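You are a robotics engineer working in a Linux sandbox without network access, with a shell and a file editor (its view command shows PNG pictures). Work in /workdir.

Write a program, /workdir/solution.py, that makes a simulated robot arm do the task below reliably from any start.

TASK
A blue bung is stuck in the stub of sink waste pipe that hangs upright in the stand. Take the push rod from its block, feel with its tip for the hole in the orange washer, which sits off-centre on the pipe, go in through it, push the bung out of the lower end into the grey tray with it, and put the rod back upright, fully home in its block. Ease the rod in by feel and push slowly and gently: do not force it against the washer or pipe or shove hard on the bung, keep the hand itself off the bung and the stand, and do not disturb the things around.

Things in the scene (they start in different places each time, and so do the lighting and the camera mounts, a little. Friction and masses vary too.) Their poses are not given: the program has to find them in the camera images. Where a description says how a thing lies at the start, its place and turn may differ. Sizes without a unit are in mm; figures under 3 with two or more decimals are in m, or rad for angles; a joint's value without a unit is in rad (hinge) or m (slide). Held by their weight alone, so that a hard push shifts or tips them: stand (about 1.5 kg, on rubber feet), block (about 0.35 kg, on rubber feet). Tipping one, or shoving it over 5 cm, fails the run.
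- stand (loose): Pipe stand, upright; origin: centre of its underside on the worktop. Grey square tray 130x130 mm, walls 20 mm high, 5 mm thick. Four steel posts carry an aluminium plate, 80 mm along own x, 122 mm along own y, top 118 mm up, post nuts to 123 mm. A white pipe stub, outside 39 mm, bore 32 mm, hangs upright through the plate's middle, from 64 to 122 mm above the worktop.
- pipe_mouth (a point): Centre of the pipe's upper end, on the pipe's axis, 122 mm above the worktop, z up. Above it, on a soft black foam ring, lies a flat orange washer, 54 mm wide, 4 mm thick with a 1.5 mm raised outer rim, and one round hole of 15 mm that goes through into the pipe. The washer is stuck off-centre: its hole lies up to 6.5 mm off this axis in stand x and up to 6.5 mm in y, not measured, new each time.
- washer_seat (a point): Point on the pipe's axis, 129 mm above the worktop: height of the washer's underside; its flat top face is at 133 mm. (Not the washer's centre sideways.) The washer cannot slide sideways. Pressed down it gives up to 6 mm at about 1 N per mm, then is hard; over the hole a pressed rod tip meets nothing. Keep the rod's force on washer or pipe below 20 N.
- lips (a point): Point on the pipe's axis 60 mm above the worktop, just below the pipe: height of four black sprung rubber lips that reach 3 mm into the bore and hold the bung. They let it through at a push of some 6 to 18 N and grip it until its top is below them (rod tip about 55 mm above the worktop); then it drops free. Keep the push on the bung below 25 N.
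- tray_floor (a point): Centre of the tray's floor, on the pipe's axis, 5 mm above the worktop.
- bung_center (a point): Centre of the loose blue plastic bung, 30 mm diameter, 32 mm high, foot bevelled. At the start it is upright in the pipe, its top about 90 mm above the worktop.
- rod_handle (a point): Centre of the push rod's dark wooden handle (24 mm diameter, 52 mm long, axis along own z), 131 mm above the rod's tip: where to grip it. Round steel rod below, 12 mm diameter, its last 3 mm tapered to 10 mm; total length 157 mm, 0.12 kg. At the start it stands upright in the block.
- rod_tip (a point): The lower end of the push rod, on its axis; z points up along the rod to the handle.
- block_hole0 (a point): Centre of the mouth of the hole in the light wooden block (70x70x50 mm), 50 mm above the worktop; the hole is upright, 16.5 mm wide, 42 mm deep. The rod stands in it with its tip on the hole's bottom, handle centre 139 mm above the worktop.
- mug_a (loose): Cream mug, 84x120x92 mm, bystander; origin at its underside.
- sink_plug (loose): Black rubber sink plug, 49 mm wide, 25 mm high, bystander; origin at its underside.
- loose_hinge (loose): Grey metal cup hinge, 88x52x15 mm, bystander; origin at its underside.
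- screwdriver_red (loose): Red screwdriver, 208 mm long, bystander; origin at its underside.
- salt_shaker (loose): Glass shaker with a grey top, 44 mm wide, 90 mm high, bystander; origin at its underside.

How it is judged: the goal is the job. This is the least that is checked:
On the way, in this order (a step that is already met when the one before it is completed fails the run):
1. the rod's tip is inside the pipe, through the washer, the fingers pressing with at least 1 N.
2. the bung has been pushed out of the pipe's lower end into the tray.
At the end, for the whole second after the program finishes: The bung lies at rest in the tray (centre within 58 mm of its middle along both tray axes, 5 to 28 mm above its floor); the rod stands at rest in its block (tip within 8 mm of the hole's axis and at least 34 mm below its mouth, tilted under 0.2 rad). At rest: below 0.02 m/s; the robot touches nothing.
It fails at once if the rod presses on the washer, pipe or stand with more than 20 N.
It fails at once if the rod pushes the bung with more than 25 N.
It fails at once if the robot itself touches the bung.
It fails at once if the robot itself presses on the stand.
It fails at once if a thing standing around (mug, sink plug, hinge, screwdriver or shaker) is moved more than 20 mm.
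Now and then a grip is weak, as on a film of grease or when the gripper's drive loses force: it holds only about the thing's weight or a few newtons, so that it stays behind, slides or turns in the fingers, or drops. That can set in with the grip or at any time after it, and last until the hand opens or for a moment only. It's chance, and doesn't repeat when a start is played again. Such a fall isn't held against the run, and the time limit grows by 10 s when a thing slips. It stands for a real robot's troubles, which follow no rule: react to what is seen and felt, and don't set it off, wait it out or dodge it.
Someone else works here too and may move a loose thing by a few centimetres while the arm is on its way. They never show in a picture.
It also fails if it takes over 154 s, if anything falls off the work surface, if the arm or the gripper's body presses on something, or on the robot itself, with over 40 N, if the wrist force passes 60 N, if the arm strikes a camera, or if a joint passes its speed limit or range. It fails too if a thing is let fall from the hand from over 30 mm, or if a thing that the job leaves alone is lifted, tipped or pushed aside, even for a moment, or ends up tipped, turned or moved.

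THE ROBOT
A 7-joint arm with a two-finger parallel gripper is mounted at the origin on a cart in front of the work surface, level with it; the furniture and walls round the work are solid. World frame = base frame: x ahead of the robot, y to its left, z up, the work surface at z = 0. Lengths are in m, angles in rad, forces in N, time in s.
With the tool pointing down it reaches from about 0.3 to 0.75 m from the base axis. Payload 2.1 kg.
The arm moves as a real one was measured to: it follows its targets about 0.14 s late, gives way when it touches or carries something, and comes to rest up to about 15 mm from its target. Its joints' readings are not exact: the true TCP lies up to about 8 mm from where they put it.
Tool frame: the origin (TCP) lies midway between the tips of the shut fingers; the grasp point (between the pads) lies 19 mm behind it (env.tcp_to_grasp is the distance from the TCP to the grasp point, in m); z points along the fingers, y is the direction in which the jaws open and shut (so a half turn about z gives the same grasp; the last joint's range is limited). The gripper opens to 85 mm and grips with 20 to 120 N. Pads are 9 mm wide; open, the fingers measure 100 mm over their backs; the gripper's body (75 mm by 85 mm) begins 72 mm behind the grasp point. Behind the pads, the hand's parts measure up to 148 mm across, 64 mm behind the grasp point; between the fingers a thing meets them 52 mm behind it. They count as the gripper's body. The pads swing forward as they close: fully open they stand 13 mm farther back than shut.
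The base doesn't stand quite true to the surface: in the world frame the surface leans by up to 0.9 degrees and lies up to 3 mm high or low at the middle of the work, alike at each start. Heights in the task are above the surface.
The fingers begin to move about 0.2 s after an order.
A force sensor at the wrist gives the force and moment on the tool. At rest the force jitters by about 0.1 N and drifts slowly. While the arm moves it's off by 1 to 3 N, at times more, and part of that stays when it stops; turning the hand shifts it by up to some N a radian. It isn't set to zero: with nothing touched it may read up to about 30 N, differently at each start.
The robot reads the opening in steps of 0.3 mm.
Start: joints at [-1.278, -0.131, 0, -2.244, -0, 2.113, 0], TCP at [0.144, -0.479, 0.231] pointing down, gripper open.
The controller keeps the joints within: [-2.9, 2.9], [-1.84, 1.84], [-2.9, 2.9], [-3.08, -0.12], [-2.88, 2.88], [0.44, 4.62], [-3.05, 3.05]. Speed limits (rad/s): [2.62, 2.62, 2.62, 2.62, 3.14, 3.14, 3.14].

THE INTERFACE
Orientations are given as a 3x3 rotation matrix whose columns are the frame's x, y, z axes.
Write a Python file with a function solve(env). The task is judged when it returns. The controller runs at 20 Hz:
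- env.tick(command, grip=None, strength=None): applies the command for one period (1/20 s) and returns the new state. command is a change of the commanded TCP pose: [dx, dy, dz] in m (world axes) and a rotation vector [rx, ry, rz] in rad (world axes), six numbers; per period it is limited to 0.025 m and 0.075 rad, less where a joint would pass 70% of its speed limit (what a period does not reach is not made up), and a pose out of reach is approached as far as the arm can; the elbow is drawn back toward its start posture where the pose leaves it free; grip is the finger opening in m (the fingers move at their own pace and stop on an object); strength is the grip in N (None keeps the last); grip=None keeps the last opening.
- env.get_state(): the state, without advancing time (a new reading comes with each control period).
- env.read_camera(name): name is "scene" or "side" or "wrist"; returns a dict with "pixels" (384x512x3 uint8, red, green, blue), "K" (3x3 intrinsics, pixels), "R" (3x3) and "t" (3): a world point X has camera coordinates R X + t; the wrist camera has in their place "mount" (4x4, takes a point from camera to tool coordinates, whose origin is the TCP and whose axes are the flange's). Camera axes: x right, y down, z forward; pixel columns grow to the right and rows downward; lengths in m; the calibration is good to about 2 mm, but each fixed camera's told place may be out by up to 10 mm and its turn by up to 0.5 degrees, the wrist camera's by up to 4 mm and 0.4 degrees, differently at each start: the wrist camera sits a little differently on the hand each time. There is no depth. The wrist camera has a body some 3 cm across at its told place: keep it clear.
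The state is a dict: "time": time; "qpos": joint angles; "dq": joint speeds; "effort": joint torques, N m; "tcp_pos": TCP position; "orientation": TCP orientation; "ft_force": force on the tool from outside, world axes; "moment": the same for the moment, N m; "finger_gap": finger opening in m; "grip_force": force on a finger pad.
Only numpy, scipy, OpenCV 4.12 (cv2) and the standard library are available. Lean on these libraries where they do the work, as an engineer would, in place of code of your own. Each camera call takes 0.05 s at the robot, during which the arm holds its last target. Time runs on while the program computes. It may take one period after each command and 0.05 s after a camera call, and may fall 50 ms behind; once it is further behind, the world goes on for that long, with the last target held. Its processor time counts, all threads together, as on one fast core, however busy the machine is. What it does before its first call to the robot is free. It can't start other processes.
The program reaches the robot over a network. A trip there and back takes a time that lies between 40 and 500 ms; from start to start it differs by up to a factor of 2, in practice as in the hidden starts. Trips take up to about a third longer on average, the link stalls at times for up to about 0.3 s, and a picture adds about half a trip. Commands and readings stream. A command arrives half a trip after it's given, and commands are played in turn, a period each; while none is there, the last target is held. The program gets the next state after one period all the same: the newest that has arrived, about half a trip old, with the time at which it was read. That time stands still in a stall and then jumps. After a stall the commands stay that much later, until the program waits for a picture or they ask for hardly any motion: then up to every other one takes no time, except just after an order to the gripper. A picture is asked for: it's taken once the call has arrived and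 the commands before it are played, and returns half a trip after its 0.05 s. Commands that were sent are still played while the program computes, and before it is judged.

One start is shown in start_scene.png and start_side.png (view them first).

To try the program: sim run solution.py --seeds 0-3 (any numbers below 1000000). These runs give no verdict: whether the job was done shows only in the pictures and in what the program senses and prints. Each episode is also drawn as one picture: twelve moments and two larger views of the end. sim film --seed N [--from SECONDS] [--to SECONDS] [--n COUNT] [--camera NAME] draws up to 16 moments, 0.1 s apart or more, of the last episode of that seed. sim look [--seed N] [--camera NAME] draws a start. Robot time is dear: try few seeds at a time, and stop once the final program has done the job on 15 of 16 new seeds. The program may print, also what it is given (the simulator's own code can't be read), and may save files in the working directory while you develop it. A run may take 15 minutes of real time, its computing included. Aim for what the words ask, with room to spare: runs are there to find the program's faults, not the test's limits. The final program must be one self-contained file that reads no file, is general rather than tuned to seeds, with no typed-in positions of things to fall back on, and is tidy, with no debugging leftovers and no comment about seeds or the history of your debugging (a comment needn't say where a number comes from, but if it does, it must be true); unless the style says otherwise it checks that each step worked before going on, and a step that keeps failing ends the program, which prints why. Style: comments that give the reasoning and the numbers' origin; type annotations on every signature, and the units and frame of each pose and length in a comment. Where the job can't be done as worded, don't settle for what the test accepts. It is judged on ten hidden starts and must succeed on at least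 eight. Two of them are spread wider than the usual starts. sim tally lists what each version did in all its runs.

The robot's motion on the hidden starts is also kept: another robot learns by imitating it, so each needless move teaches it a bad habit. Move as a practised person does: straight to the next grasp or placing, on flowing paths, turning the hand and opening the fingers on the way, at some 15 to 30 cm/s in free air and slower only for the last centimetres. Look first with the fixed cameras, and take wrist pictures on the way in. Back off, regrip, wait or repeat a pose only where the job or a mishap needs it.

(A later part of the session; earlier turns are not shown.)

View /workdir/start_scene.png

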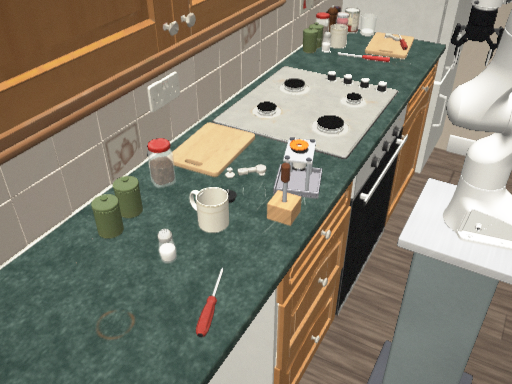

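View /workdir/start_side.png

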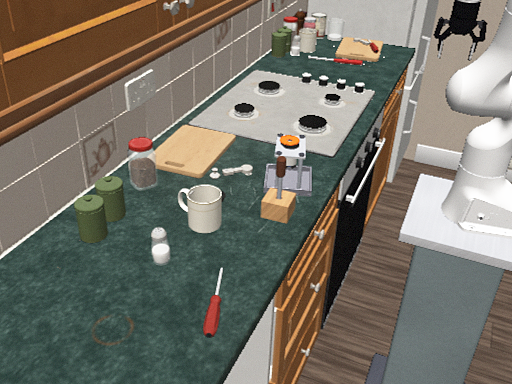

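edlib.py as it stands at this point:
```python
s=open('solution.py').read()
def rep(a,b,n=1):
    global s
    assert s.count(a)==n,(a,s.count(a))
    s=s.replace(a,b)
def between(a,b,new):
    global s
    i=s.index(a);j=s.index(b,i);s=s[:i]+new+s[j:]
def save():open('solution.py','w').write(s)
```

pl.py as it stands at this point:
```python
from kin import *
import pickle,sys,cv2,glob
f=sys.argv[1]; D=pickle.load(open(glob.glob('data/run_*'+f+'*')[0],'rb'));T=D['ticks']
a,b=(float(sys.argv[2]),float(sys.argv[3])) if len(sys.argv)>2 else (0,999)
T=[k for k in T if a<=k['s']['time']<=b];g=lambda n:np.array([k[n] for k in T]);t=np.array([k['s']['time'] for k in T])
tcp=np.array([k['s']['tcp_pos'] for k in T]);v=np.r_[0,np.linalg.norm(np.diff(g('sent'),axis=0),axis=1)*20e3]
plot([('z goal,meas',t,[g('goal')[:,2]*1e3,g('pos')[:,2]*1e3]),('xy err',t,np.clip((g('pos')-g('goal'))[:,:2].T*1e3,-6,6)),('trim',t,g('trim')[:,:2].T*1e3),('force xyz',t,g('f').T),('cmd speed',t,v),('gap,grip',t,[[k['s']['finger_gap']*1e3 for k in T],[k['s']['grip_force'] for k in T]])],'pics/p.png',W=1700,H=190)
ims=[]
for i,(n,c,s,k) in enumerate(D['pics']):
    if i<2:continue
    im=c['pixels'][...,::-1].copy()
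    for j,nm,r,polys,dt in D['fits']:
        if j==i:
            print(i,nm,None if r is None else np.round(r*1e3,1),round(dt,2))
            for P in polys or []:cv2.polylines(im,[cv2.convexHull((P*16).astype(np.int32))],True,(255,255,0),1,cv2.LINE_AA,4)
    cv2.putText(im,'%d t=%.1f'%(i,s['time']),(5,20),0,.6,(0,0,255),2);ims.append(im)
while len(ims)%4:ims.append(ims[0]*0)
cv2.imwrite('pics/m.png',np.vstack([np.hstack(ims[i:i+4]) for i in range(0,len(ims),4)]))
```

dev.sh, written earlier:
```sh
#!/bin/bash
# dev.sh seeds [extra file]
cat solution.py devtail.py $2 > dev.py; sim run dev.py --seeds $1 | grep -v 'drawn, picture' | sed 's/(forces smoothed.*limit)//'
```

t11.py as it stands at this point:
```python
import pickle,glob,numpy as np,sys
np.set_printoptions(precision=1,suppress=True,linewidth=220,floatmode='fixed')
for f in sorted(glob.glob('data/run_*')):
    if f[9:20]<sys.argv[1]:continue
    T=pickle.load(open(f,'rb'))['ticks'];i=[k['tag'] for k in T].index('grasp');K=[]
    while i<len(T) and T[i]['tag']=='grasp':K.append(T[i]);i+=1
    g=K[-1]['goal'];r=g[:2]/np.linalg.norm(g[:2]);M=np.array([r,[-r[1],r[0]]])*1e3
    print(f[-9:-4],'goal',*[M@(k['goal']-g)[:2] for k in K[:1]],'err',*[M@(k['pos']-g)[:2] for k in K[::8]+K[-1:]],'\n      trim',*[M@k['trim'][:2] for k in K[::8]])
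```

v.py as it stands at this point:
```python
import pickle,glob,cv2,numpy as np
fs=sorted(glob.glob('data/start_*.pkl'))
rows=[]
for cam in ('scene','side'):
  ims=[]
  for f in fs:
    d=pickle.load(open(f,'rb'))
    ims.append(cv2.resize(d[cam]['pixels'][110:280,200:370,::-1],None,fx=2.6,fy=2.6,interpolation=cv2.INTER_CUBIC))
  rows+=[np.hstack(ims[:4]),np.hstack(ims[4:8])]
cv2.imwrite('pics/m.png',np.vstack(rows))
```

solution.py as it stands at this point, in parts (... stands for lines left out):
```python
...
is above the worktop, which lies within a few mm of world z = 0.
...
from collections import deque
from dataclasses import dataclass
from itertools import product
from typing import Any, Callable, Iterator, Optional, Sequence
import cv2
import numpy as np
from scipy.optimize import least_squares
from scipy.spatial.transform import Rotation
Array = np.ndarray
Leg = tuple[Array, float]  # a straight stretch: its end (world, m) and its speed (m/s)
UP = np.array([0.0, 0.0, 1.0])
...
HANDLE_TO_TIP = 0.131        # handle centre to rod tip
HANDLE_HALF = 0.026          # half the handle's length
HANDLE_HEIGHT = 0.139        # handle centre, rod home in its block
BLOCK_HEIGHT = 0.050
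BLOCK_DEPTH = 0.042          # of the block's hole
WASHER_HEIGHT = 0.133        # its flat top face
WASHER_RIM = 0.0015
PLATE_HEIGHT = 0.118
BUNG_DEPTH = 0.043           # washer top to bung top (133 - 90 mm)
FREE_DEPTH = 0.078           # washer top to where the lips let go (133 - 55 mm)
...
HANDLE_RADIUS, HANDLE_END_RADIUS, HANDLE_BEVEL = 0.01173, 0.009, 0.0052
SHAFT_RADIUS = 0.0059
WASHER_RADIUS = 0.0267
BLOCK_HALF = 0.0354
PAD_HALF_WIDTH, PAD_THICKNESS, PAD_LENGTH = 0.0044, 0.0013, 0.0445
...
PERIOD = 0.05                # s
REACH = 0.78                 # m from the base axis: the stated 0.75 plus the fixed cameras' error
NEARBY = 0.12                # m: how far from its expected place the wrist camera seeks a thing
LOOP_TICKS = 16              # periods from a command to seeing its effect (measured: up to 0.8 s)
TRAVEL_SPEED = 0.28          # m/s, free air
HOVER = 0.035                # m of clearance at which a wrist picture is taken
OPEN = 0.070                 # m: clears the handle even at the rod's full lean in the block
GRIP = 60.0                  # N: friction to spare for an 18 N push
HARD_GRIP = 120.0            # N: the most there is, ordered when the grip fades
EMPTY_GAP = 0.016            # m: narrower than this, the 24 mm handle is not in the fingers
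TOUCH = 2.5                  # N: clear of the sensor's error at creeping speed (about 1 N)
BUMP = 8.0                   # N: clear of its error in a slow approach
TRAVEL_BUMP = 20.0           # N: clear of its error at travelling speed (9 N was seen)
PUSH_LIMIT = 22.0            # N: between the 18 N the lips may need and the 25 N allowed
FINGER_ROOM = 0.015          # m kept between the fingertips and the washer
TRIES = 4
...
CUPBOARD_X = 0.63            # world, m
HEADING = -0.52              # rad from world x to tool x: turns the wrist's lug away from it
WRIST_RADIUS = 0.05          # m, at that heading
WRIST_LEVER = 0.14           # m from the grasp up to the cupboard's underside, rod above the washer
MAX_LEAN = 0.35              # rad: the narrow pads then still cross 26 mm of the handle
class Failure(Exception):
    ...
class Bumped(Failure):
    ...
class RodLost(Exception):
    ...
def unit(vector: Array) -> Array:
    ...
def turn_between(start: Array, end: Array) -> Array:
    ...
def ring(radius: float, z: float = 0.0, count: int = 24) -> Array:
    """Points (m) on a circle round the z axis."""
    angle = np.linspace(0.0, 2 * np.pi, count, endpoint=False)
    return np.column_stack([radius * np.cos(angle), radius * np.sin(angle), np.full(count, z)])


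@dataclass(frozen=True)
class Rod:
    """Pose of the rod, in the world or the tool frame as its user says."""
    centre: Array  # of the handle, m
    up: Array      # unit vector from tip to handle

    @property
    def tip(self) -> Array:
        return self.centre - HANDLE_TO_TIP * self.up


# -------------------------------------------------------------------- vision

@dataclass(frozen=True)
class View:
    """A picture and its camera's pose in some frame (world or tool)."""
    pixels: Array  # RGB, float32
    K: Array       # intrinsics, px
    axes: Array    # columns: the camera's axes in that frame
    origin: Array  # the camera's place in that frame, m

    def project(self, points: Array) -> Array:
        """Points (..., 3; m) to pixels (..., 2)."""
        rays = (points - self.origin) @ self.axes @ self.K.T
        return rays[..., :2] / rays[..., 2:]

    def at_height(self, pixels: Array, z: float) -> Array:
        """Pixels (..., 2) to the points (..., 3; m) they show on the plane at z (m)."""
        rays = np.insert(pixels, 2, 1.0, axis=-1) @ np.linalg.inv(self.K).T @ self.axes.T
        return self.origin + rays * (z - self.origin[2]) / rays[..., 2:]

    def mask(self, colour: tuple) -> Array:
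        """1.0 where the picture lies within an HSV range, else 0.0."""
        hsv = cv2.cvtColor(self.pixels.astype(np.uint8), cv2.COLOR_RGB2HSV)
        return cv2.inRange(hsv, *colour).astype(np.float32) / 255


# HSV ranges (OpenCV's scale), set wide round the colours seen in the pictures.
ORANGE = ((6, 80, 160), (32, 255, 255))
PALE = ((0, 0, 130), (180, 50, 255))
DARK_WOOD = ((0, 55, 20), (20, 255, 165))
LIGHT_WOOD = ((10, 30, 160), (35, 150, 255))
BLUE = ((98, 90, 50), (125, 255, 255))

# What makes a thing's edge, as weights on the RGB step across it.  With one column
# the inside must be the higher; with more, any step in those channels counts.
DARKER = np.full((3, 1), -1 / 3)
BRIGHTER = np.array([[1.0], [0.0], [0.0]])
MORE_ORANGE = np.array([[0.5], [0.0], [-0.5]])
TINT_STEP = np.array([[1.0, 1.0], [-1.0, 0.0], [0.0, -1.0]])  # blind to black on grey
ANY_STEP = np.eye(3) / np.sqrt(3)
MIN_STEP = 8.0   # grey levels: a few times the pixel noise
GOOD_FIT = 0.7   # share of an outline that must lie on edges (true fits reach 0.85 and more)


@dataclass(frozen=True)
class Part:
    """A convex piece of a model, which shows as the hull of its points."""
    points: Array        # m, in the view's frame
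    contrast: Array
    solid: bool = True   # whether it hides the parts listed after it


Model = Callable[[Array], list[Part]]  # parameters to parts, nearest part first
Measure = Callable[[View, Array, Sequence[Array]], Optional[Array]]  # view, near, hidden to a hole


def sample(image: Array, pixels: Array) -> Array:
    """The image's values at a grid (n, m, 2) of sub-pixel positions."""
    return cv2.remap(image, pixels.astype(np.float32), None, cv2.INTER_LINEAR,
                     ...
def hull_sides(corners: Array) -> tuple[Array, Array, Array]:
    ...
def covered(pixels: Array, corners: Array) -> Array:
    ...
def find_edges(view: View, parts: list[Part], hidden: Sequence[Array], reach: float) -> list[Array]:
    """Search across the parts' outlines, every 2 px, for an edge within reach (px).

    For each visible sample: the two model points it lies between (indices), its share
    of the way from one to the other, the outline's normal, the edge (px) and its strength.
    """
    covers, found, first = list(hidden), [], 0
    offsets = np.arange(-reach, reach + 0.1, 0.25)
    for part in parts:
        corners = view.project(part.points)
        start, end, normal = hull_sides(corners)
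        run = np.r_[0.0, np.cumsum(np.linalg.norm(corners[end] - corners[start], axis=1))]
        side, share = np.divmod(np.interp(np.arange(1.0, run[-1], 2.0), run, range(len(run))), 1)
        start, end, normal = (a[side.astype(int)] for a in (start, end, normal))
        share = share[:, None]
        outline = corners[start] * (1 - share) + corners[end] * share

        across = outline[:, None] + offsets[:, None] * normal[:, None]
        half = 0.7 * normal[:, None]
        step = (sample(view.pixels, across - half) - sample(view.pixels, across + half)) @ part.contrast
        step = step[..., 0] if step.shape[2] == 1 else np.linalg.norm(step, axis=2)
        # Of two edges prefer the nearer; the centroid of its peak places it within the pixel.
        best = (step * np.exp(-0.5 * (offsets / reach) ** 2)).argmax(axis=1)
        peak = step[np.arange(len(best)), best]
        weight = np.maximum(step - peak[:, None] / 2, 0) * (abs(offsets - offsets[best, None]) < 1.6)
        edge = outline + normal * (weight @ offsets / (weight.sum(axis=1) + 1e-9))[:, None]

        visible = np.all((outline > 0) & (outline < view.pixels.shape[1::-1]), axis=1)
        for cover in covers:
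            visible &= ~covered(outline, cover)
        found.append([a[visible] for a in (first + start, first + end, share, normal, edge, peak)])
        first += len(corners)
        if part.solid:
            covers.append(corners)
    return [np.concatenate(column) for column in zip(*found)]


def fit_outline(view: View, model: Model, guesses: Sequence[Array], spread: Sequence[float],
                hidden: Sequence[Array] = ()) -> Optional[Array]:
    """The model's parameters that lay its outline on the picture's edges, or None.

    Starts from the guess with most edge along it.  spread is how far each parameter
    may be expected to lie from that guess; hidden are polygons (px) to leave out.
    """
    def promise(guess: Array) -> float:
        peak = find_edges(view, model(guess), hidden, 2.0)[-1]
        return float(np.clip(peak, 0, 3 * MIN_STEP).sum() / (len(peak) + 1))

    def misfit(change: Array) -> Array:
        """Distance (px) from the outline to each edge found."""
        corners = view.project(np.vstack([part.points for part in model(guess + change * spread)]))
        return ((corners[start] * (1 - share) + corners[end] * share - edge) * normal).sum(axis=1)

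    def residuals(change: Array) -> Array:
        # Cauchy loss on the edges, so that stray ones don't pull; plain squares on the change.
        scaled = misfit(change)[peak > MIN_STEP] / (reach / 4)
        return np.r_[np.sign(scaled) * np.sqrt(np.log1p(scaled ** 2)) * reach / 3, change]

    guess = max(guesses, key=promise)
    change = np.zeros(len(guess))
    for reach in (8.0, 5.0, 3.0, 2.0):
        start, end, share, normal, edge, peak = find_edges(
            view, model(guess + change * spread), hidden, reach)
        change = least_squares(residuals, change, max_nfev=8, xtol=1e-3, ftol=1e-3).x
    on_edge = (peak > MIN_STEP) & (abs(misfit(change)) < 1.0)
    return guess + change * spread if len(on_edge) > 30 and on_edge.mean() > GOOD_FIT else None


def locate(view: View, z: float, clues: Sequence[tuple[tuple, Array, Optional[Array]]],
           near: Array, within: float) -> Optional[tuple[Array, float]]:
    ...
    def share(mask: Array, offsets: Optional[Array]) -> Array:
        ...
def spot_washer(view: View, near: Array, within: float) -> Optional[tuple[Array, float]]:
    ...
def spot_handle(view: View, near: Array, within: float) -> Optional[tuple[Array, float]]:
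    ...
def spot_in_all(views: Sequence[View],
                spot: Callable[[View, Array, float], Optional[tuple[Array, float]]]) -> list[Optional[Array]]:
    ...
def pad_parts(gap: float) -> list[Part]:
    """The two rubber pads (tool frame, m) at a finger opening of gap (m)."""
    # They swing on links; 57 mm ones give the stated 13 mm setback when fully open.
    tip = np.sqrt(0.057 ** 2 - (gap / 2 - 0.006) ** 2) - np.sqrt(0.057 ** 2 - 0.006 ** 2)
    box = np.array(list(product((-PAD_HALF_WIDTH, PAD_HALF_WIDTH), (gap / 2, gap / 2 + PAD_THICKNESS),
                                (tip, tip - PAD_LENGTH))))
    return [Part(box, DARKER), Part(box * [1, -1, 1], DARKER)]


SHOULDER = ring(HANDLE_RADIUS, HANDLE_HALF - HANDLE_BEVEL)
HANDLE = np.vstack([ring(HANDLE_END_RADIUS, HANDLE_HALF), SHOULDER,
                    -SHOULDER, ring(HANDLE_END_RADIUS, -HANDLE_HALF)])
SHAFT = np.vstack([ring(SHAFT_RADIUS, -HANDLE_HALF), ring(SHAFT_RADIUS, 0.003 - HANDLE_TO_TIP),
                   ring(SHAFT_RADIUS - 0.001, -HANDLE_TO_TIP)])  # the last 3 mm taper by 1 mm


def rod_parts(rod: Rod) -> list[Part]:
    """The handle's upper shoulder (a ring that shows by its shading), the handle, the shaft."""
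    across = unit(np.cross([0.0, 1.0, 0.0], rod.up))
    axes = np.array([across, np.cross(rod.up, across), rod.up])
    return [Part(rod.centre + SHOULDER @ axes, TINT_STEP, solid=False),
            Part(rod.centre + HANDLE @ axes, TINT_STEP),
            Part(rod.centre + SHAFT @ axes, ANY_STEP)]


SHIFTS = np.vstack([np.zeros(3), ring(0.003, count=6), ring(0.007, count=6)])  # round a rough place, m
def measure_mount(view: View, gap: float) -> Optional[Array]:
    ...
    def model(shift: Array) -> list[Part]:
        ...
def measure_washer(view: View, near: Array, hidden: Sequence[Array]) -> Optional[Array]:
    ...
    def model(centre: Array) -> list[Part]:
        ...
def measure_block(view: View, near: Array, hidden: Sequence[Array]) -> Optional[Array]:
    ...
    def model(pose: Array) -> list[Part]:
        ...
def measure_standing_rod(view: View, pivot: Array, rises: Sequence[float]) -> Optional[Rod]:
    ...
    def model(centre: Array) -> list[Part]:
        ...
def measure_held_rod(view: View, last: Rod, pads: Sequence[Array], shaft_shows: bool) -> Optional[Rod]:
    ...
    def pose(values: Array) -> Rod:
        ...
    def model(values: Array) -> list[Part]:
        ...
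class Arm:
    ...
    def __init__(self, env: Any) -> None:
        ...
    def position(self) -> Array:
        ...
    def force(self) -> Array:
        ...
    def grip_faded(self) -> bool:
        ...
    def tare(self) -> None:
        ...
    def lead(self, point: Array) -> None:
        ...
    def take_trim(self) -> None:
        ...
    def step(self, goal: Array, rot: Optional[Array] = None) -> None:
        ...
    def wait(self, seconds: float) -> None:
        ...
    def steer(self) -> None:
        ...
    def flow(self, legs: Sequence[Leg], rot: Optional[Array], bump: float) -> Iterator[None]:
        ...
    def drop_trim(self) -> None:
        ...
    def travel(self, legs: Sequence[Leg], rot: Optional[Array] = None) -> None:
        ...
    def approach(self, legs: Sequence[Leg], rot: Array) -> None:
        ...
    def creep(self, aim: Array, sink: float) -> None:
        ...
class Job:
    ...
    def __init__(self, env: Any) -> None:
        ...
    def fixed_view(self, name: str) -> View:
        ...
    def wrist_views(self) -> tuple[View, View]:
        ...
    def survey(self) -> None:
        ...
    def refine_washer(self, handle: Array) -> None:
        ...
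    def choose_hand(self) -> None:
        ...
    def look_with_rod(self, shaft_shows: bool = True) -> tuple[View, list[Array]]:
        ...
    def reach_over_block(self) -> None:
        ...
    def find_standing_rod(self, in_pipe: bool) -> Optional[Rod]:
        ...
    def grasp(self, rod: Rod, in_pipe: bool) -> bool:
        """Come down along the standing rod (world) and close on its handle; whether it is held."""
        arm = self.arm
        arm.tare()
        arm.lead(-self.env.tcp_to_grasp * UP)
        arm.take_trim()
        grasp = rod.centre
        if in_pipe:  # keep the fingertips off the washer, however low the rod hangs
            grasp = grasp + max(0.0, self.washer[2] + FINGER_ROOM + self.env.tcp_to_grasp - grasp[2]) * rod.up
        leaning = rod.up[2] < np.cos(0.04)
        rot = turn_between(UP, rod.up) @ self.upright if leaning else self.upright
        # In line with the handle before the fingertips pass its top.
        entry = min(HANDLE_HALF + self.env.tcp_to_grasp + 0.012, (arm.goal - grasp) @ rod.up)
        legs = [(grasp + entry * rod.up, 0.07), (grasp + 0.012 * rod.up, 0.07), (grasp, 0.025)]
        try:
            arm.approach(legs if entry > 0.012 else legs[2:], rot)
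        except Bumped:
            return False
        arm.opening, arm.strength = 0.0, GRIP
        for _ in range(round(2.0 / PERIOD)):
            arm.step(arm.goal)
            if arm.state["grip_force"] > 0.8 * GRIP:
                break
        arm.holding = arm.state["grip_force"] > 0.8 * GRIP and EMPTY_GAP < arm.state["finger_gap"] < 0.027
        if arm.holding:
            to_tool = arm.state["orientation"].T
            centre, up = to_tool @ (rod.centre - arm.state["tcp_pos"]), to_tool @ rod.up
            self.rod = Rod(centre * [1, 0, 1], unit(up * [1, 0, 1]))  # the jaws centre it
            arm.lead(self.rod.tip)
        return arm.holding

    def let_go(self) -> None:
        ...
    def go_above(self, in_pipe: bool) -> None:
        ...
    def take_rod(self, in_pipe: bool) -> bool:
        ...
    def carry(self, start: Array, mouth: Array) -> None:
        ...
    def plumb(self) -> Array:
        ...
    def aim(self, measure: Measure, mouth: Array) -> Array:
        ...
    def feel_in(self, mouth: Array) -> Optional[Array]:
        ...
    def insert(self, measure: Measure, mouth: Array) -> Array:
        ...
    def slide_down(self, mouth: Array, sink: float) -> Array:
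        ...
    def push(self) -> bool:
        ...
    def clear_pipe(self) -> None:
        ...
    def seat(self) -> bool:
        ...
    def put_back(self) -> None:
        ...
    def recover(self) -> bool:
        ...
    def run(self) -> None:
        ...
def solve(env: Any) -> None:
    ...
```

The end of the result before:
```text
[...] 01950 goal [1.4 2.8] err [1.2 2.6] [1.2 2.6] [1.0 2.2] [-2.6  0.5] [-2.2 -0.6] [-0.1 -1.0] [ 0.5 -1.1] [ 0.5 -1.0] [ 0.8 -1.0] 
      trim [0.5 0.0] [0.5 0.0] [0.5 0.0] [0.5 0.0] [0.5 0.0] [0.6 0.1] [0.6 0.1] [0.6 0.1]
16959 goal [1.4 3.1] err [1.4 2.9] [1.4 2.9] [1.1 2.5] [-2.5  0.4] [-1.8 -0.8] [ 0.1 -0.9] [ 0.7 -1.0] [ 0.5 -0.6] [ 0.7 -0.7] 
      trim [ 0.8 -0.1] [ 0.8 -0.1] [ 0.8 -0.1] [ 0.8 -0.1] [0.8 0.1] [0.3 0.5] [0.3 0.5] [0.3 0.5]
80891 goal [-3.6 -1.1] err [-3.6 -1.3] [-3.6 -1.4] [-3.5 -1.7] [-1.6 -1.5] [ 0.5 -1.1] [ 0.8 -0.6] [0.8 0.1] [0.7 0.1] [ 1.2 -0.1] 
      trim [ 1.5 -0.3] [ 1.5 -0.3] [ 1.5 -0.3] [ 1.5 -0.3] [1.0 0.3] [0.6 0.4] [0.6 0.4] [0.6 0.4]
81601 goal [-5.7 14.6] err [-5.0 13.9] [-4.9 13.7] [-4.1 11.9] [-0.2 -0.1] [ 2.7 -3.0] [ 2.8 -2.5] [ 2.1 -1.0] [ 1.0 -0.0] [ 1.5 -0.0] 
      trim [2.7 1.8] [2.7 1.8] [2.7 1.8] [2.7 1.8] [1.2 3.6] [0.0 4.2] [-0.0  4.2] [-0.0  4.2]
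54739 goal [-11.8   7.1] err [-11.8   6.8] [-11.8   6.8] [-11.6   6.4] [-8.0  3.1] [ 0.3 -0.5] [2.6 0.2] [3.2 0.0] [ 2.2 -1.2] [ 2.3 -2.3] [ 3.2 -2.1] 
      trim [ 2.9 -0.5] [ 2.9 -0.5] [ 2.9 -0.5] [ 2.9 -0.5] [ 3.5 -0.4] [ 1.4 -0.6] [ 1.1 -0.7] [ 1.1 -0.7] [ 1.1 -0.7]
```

```bash
cd /workdir; cat > ed3.py <<'E'
from edlib import *
rep("""        arm.lead(-self.env.tcp_to_grasp * UP)
        arm.take_trim()
""","""        # Aimed at the pads' middle, the handle was measured to end up about 2 mm to their -x side.
        arm.lead(np.array([0.002, 0.0, -self.env.tcp_to_grasp]))
""")
save()
E
python3 ed3.py
cat > f_lean.py <<'E'

def _ch(self): self.upright = Rotation.from_euler("ZYX", [HEADING, -MAX_LEAN, np.pi]).as_matrix()
Job.choose_hand=_ch
E
cat > f_miss.py <<'E'

_a3=Job.aim;_n=[0];_rg=np.random.default_rng()
def _a4(self,me,m):
    r=_a3(self,me,m);_n[0]+=1;a=_rg.uniform(0,6.28);e=.005*np.array([np.cos(a),np.sin(a),0]);print('inject',np.round(e*1e3,1));return r+e
Job.aim=_a4
E
./dev.sh 14,16,21 f_lean.py; ./dev.sh 2,11,18 f_miss.py
```

```text
seed 14: ran (17.06 s, 0.5 s of it while the program computed)
  peaks : {'wrist_N': 4.92, 'joint_speed': 0.43}
  printed:
    grasp x,z by joints [ -0.4 -19.4] lean 0.5 hand 20
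    stopped: cannot make out the rod in the fingers
    data/run_24972540649.pkl t=14.7 reach_over_block@1.5(2,3) grasp@6.9(3,1) carry@10.1(5,3) look_with_rod@14.7(0,0)
    weak (11.2, 30) (13.3, 22) 22
    lowest tip 0
seed 16: ran (15.67 s, 0.54 s of it while the program computed)
  peaks : {'wrist_N': 5.01, 'joint_speed': 0.23}
  printed:
    grasp x,z by joints [  2. -17.] lean 0.6 hand 20
    stopped: cannot make out the rod in the fingers
    data/run_24968251720.pkl t=13.5 reach_over_block@1.3(3,4) grasp@6.3(4,2) carry@9.4(5,3) look_with_rod@13.5(0,1)
    lowest tip 0
seed 21: ran (43.94 s, 0.56 s of it while the program computed)
  peaks : {'wrist_N': 7.33, 'joint_speed': 0.22}
  printed:
    grasp x,z by joints [  2.5 -16.9] lean 0.7 hand 20
    the grip has faded with the tip still in the hole; standing the rod down
    the hold on the rod is lost
    grasp x,z by joints [ -0.6 -18. ] lean 3.8 hand 20
    aim [519.  17. 135.] moved [ 2.1 -0.1] drift [0. 0.] rod [  0.4 -13.4]
    the push took 8.3 N
    aim [401. 309.  52.] moved [0.3 0.3] drift [0. 0.] rod [  0.3 -14.1]
    end (array([ -0.1,  -0.1, -40.5]), np.float64(0.008))
    data/run_25022817269.pkl t=41.5 reach_over_block@1.5(3,3) grasp@6.7(2,2) carry@10.0(3,1) let_go@10.8(1,0) go_above@11.2(1,1) grasp@13.5(4,2) carry@16.7(4,3) feel_in@20.9(1,1) push@23.7(9,2) carry@29.1(3,3) feel_in@33.9(1,1) seat@37.0(3,1) let_go@38.8(3,1) go_above@39.3(4,1)
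    weak (10.1, 40) (10.7, 8) 8
    lowest tip 46
3 run
seed 2: ran (57.53 s, 0.61 s of it while the program computed)
  peaks : {'wrist_N': 7.23, 'joint_speed': 0.25}
  printed:
    grasp x,z by joints [  1.6 -18.1] lean 3.3 hand 0
    aim [488.  -5. 131.] moved [-0.6 -0.8] drift [0. 0.] rod [  1.7 -17.6]
    inject [ 3.7 -3.4  0. ]
    the tip did not find the hole; lifting and looking again
    aim [488.  -4. 131.] moved [-3.7  4.4] drift [0. 0.] rod [  1.7 -17.5]
    inject [-0. -5.  0.]
    the push took 7.8 N
    aim [419. 357.  53.] moved [-0.3 -0.6] drift [0. 0.] rod [  1.3 -18.5]
    inject [-2.  -4.6  0. ]
    end (array([  0.3,   1. , -42.2]), np.float64(0.048))
    data/run_25118473724.pkl t=55.1 reach_over_block@1.6(2,3) grasp@7.1(4,4) carry@10.5(7,4) feel_in@15.0(6,2) carry@25.3(5,1) feel_in@27.6(7,2) push@36.4(8,4) carry@42.1(2,3) feel_in@47.0(1,1) seat@50.4(4,1) let_go@52.2(5,1) go_above@52.6(6,2)
    lowest tip 40
seed 11: ran (65.28 s, 0.72 s of it while the program computed)
  peaks : {'wrist_N': 7.54, 'joint_speed': 0.28}
  printed:
    grasp x,z by joints [ -0.4 -18.4] lean 0.7 hand 0
    the grip has faded with the tip still in the hole; standing the rod down
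    the hold on the rod is lost
    grasp x,z by joints [  1.3 -17.9] lean 0.9 hand 0
    aim [483.  65. 132.] moved [1.7 0.8] drift [0. 0.] rod [  0.7 -18.1]
    inject [ 4.8 -1.4  0. ]
    the tip did not find the hole; lifting and looking again
    aim [483.  67. 132.] moved [-4.6  2.8] drift [0. 0.] rod [  0.6 -18.3]
    inject [-4.7 -1.6  0. ]
    the push took 8.8 N
    aim [516. 259.  52.] moved [ 0.3 -0.1] drift [0. 0.] rod [  0.6 -18.3]
    inject [ 2.7 -4.2  0. ]
    end (array([  0.3,  -0. , -47. ]), np.float64(0.012))
    data/run_25137828581.pkl t=62.8 reach_over_block@1.6(2,5) grasp@6.9(3,1) carry@10.2(6,1) let_go@11.2(3,0) go_above@11.6(5,1) grasp@14.0(2,1) carry@17.2(3,3) feel_in@21.1(7,2) carry@31.6(5,1) feel_in@33.9(7,2) push@38.7(9,2) carry@44.2(2,3) feel_in@48.4(8,3) seat@57.6(3,2) let_go@60.0(3,2) go_above@60.4(5,3)
    weak (10.4, 18) (10.5, 4) 4
    lowest tip 47
seed 18: ran (59.57 s, 0.63 s of it while the program computed)
  peaks : {'wrist_N': 6.46, 'joint_speed': 0.22}
  printed:
    grasp x,z by joints [  1.3 -17.3] lean 0.5 hand 0
    aim [508.  75. 133.] moved [ -5.5 -18.1] drift [-0.67 -1.85] rod [  1.2 -18. ]
    inject [ 1.8 -4.7  0. ]
    the tip did not find the hole; lifting and looking again
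    aim [507.  71. 133.] moved [-2.8  0.3] drift [0. 0.] rod [  1.  -18.2]
    inject [-4.5  2.3  0. ]
    the push took 6.3 N
    aim [411. 314.  51.] moved [-0.   0.2] drift [0. 0.] rod [  1.  -18.2]
    inject [-3.3  3.7  0. ]
    end (array([  0.4,   0.1, -41.9]), np.float64(0.021))
    data/run_25137389815.pkl t=57.3 reach_over_block@1.4(2,4) grasp@6.6(2,1) carry@9.7(7,4) aim@13.5(1,1) feel_in@15.4(6,2) carry@24.9(4,1) feel_in@27.1(6,2) push@37.0(7,3) carry@42.2(2,3) feel_in@46.6(8,2) seat@53.0(6,2) let_go@54.7(6,2) go_above@55.1(6,2)
    lowest tip 48
3 run
```

```bash
cd /workdir; sed -i 's/end up about 2 mm to their/end up about 1 mm to their/; s/arm.lead(np.array(\[0.002, 0.0/arm.lead(np.array([0.001, 0.0/' solution.py
python3 pl.py 25137828581 20 58;  python3 - <<'E'
import pickle,cv2,numpy as np
ims=[]
for n,i in(('24972540649',3),('24968251720',3),('25022817269',4)):
    D=pickle.load(open(f'data/run_{n}.pkl','rb'));ims.append(cv2.resize(D['pics'][i][1]['pixels'][60:340,130:300,::-1],None,fx=3.5,fy=3.5,interpolation=cv2.INTER_CUBIC))
cv2.imwrite('pics/m2.png',np.hstack(ims))
E
```

View /workdir/pics/m2.png

View /workdir/pics/p.png

```text
2 measure_mount [-4.   1.6 -1. ] 0.03
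2 measure_block [516.  258.2  50.5 520.5] 0.06
2 measure_standing_rod [515.4 257.  137.6] 0.01
3 measure_block [515.3 259.5  52.  519.7] 0.06
3 measure_standing_rod [514.9 257.7 139.8] 0.01
4 measure_held_rod [  0.7   0.1 -18.1   4.3   7.5] 0.03
4 measure_washer [483.3  65.5 132.2] 0.02
5 measure_held_rod [  0.6   0.1 -18.3   2.5   7.5] 0.02
5 measure_washer [483.5  67.  132.3] 0.01
6 measure_held_rod [  0.6   0.1 -18.3  -2.6   5.4] 0.02
6 measure_block [515.5 259.4  51.8 520.3] 0.1
7 measure_block [516.8 254.6  55.3 535.5] 0.06
7 measure_standing_rod [515.6 254.6 139.3] 0.01
```

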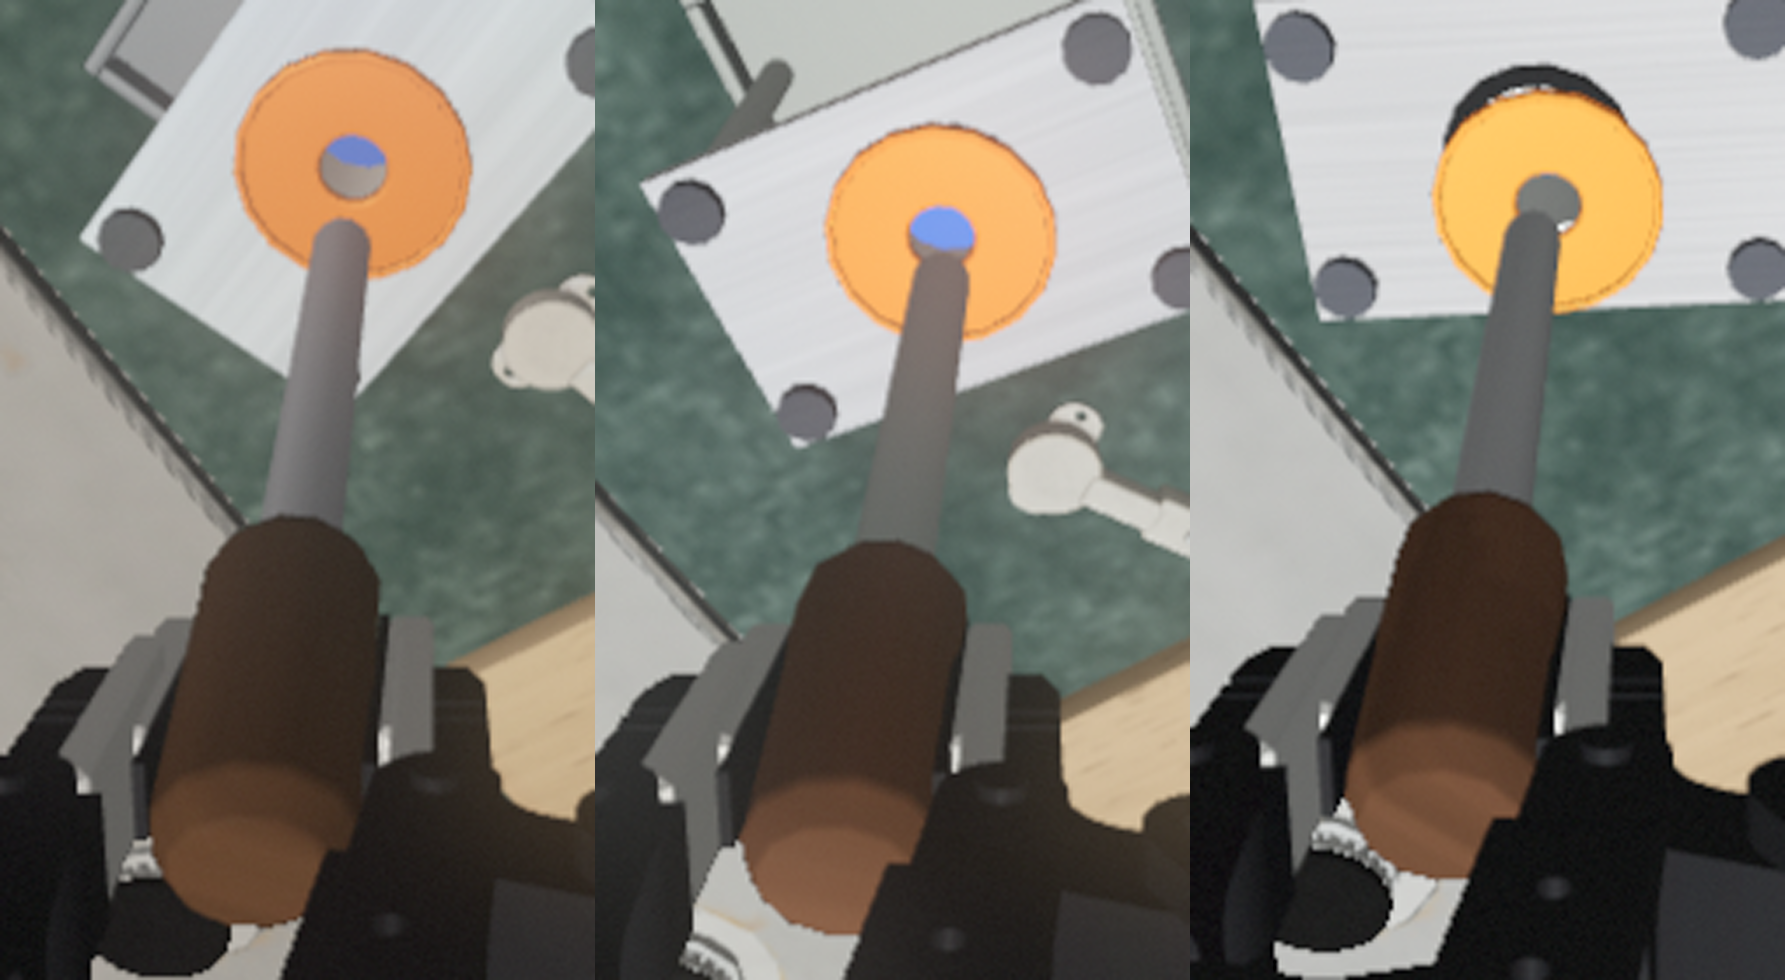

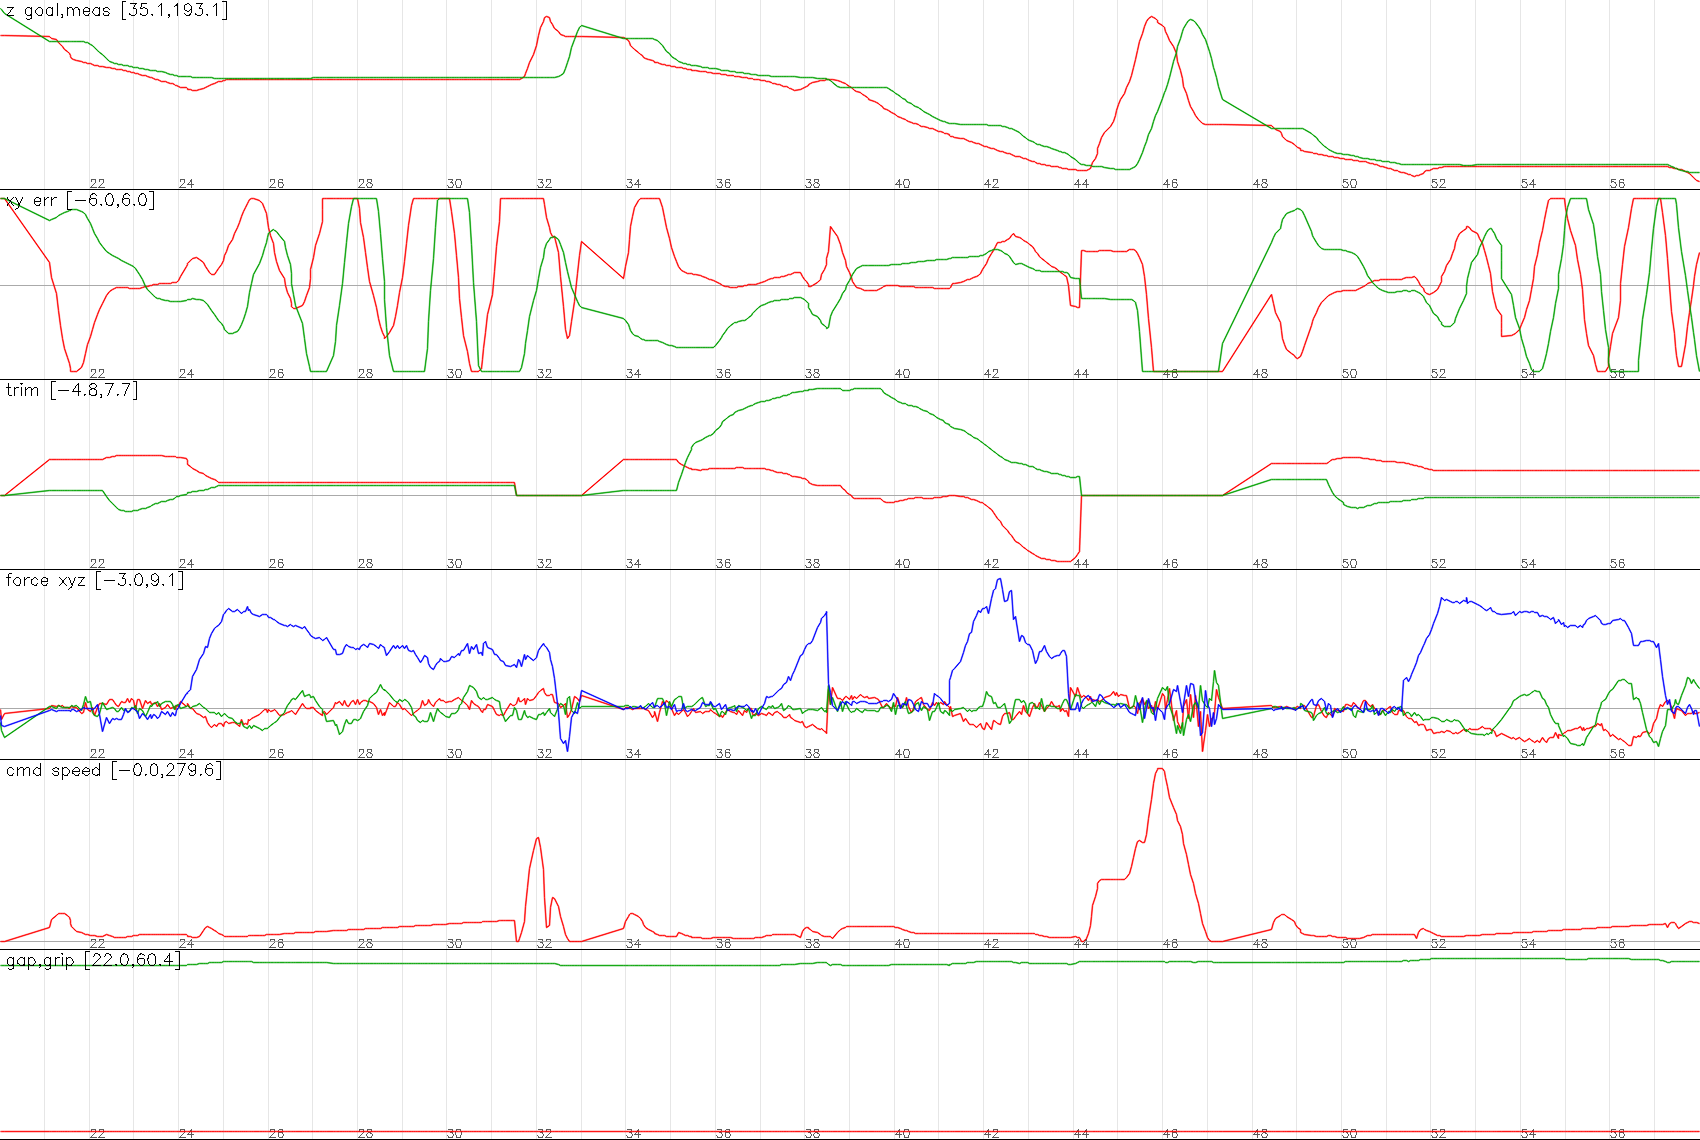

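```bash
cd /workdir; cat > ed4.py <<'E'
from edlib import *
between("SHOULDER = ring(","SHAFT = np","""CAP = np.vstack([ring(HANDLE_END_RADIUS, HANDLE_HALF), ring(HANDLE_RADIUS, HANDLE_HALF - HANDLE_BEVEL)])
HANDLE = np.vstack([CAP, -CAP])
""")
rep("The handle's upper shoulder (a ring that shows by its shading), the handle, the shaft.","The handle's bevelled cap (set off by its shading), the whole handle, and the shaft.")
rep("Part(rod.centre + SHOULDER @ axes, TINT_STEP, solid=False)","Part(rod.centre + CAP @ axes, TINT_STEP)")
rep("    solid: bool = True   # whether it hides the parts listed after it\n","")
rep("        if part.solid:\n            covers.append(corners)\n","        covers.append(corners)\n")
rep("nearest part first","each hiding those after it")
save()
E
python3 ed4.py
cat > t12.py <<'E'
import pickle,glob,cv2,numpy as np,sys,re
src=open('solution.py').read().replace("    return guess + change * spread if len(on_edge)","    Q.append((on_edge.mean(),edge,on_edge))\n    return guess + change * spread if len(on_edge)")
import types;S=types.ModuleType('S');sys.modules['S']=S;S.Q=[];exec(src,S.__dict__)
np.set_printoptions(precision=1,suppress=True,linewidth=200)
ims=[];allq={}
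for f in sorted(glob.glob('data/run_*')):
    D=pickle.load(open(f,'rb'));sh=[r for j,n,r,p,t in D['fits'] if n=='measure_mount']
    if not sh or f[9:20]<sys.argv[1]:continue
    done=set();o=[]
    for j,n,r,p,t in D['fits']:
        c,s=D['pics'][j][1:3];M=c['mount'];px=c['pixels'].astype(np.float32);tool=S.View(px,c['K'],M[:3,:3],M[:3,3]+sh[0]);R=s['orientation'];w=S.View(px,c['K'],R@M[:3,:3],s['tcp_pos']+R@tool.origin)
        if (j,n) in done:continue
        done.add((j,n));S.Q.clear()
        pads=[tool.project(p.points) for p in S.pad_parts(s['finger_gap'])]
        if n=='measure_held_rod':
            last=S.Rod(np.array([0,0,-.0187]),R.T@S.UP);rod=S.measure_held_rod(tool,last,pads,True);hid=pads+([tool.project(p.points) for p in S.rod_parts(rod)] if rod else [])
            if rod and r is not None:o.append('d%.1f'%np.linalg.norm(1e3*(rod.tip-S.Rod(r[:3],S.unit(np.r_[r[3:],-1])).tip)))
            if R[2,2]>-.97 and len(ims)<3:
                im=cv2.resize(c['pixels'][60:340,130:300,::-1],None,fx=3.5,fy=3.5,interpolation=cv2.INTER_CUBIC)
                for e,g in zip(*S.Q[-1][1:]):cv2.circle(im,tuple(((e-[130,60]+.5)*3.5).astype(int)),2,(0,255,0) if g else (0,0,255),-1)
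                ims.append(im)
        elif r is None:o.append(n+' was None');continue
        elif n=='measure_mount':S.measure_mount(S.View(px,c['K'],M[:3,:3],M[:3,3]),s['finger_gap'])
        elif n=='measure_washer':S.measure_washer(w,r,hid)
        elif n=='measure_block':b=S.measure_block(w,r[:3],hid if s['finger_gap']<.03 else ())
        elif n=='measure_standing_rod':S.measure_standing_rod(w,b-.021*S.UP,[.11])
        allq.setdefault(n,[]).append(S.Q[-1][0] if S.Q else 0)
    print(f[-9:-4],*o)
for n,q in allq.items():print(n,np.round(np.sort(q)[:8]*100),np.median(q))
if ims:cv2.imwrite('pics/m.png',np.hstack(ims))
E
python3 t12.py 0; python3 - <<'E'
import pickle,numpy as np
np.set_printoptions(precision=1,suppress=True)
D=pickle.load(open('data/run_25137828581.pkl','rb'));T=D['ticks']
for i in range(15,len(T),4):
    k=T[i]
    if 24<k['s']['time']<32:print(round(k['s']['time'],1),T[i-15]['goal']*1e3-[488.1,64.1,132],k['pos']*1e3-[488.1,64.1,132],k['f'])
E
```

View /workdir/pics/m.png

```text
09000 d0.4 d0.4
09711 d0.4 d0.7
11954 d0.6 d0.5
89844 measure_standing_rod was None d4.5 measure_standing_rod was None
26890 d0.6 d0.7
59504 d0.3 d0.5
45311 d0.3 d0.2
95365 d0.6 d0.6 d0.8 d0.7 d0.8 d0.5
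75914
82014 d0.4 d0.6
00655 d0.4 d0.4
47802 d0.5 d0.5 d0.6 d0.6
18123 d0.2 d0.4
79301 d0.5 d0.7
61559 d0.8 d0.5
07215 d0.6 d0.6 measure_standing_rod was None
41037 d0.7 d0.7
41740 measure_standing_rod was None d0.4 d0.4 d0.4 d0.4 d0.3 d0.3 d0.4 d0.4 measure_standing_rod was None
82251 d0.6 d0.6 d0.6 d0.5 d0.6 d0.6 d0.6 d0.6
00423 d0.6 d0.6 d0.7 d0.8 d0.8 d0.8 d0.7 d0.7 measure_standing_rod was None
49313 d0.6 d0.7 d0.6 d0.6 d0.5 d0.6 d0.7 d0.6 d0.6 d0.7 d0.6 d0.6
01950 measure_standing_rod was None measure_standing_rod was None d0.4 d0.5 d0.4 d0.2 d0.3 d0.3 d0.5 d0.5 d0.3 d0.4 d0.3 d0.4
16959 measure_standing_rod was None d0.5 d0.8 d0.3
80891 d0.4 d0.6 d0.4
81601 d0.7 d0.7 d0.7
54739 d0.7 d0.7 d0.5
51720
40649
17269 d0.1 d0.1
73724 d0.5 d0.5 d0.4
89815 d0.4 d0.6 d0.7 d0.7
28581 d0.6 d0.4 d0.7
measure_mount [91. 91. 92. 92. 92. 92. 93. 93.] 0.9415584415584416
measure_block [71. 72. 77. 82. 82. 84. 84. 84.] 0.8834355828220859
measure_standing_rod [73. 74. 75. 78. 78. 82. 84. 85.] 0.9484536082474226
measure_held_rod [71. 71. 73. 80. 83. 84. 85. 85.] 0.9666643516910897
measure_washer [100. 100. 100. 100. 100. 100. 100. 100.] 1.0
24.2 [-0.   0.  -2.3] [ 1.2 -1.  -1.4] [0.2 0.2 1. ]
24.3 [-0.   0.  -4.7] [ 1.7 -1.  -1.5] [0.  0.  1.4]
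24.6 [-0.   0.  -7.1] [ 1.9 -1.  -2.1] [-0.6  0.1  3.9]
24.7 [-0.   0.  -9.5] [ 2.  -1.  -2.4] [-1.3 -0.2  5.2]
24.9 [ -0.    0.  -11.8] [ 2.5 -0.8 -2.8] [-1.  -0.6  6. ]
25.1 [ -0.    0.  -13.5] [ 2.7 -0.8 -3. ] [-1.  -0.6  6.9]
25.4 [  0.6   0.2 -11.3] [ 2.6 -0.8 -3. ] [-1.2 -1.   6.8]
25.5 [ 1.3  1.1 -7.1] [ 2.6 -0.6 -3. ] [-1.1 -1.3  7. ]
25.7 [ 0.9  2.1 -4.8] [ 2.7 -0.4 -2.9] [-0.6 -1.2  6.5]
26.0 [-0.5  2.5 -4. ] [ 2.8 -0.  -2.8] [-0.  -1.3  6.5]
26.1 [-2.1  2.  -3.8] [ 2.8 -0.1 -2.7] [-0.1 -1.   6.2]
26.4 [-3.1  0.5 -3.8] [ 2.9 -0.4 -2.6] [-0.4 -0.2  5.8]
26.5 [-3.1 -1.6 -3.8] [ 2.9 -0.6 -2.6] [-0.1  0.6  5.7]
26.8 [-1.7 -3.3 -3.8] [ 3.  -1.2 -2.6] [0.3 1.3 5.6]
26.9 [ 0.6 -3.9 -3.8] [ 3.3 -2.3 -2.5] [0.  0.9 5.1]
27.2 [ 3.  -3.  -3.8] [ 3.5 -2.3 -2.4] [-0.3  0.2  5. ]
27.3 [ 4.4 -0.7 -3.8] [ 3.5 -2.1 -2.4] [-0.2 -0.4  4.8]
27.5 [ 4.2  2.2 -3.8] [ 3.5 -1.  -2.2] [ 0.4 -1.1  3.8]
27.8 [ 2.3  4.5 -3.8] [ 3.3  1.1 -2.2] [ 0.2 -0.7  4.4]
28.0 [-0.9  5.3 -3.8] [ 3.2  2.1 -2.2] [ 0.3 -0.7  4.1]
28.1 [-4.   4.  -3.8] [ 3.2  2.  -2.2] [ 0.6 -0.2  4.4]
28.4 [-5.9  1.  -3.8] [ 3.3  1.6 -2.2] [0.4 1.  4.4]
28.6 [-5.6 -2.8 -3.8] [ 3.5 -0.4 -2.2] [-0.5  1.4  4.3]
28.7 [-3.  -5.7 -3.8] [ 3.8 -2.6 -2.2] [0.5 1.  4. ]
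28.9 [ 1.  -6.6 -3.8] [ 4.1 -4.8 -2.2] [0.3 0.7 4.1]
29.1 [ 4.9 -5.  -3.8] [ 4.2 -4.8 -2.1] [-0.2  0.4  4. ]
29.4 [ 7.1 -1.2 -3.8] [ 4.2 -4.2 -2. ] [-0.1 -0.8  3.6]
29.6 [ 6.7  3.4 -3.8] [ 4.1 -1.6 -1.9] [ 0.4 -0.8  3.6]
29.8 [ 3.6  7.  -3.8] [ 3.8  1.3 -1.9] [ 0.5 -0.4  3. ]
29.9 [-1.2  8.  -3.8] [ 3.6  2.6 -1.9] [ 0.6 -0.4  3.3]
30.2 [-5.9  6.  -3.8] [ 3.4  2.6 -2. ] [ 0.7 -0.4  3.6]
30.3 [-8.6  1.4 -3.8] [ 3.4  2.3 -2.1] [0.6 0.4 4.1]
30.6 [-8.  -4.  -3.8] [ 3.4 -0.4 -2.2] [0.6 1.6 4.3]
30.8 [-4.3 -8.2 -3.8] [ 4.  -5.1 -2.2] [-0.2  0.6  3.9]
30.9 [ 1.4 -9.4 -3.8] [ 4.2 -6.9 -2.2] [0.3 0.7 4.2]
31.2 [ 6.8 -7.  -3.8] [ 4.5 -7.  -2. ] [-0.5  0.5  3.5]
31.3 [ 9.9 -1.7 -3.8] [ 4.8 -6.5 -1.9] [-0.1 -0.9  3. ]
31.6 [ 9.2  4.6 -3.8] [ 5.6 -2.3 -1.9] [ 0.4 -0.1  2.9]
31.7 [ 4.9  9.4 -3.8] [ 5.2  1.2 -1.9] [ 0.7 -0.1  3.7]
31.9 [-1.6 10.8 -3.8] [ 4.9  3.3 -1.9] [ 0.7 -0.7  3.4]
```

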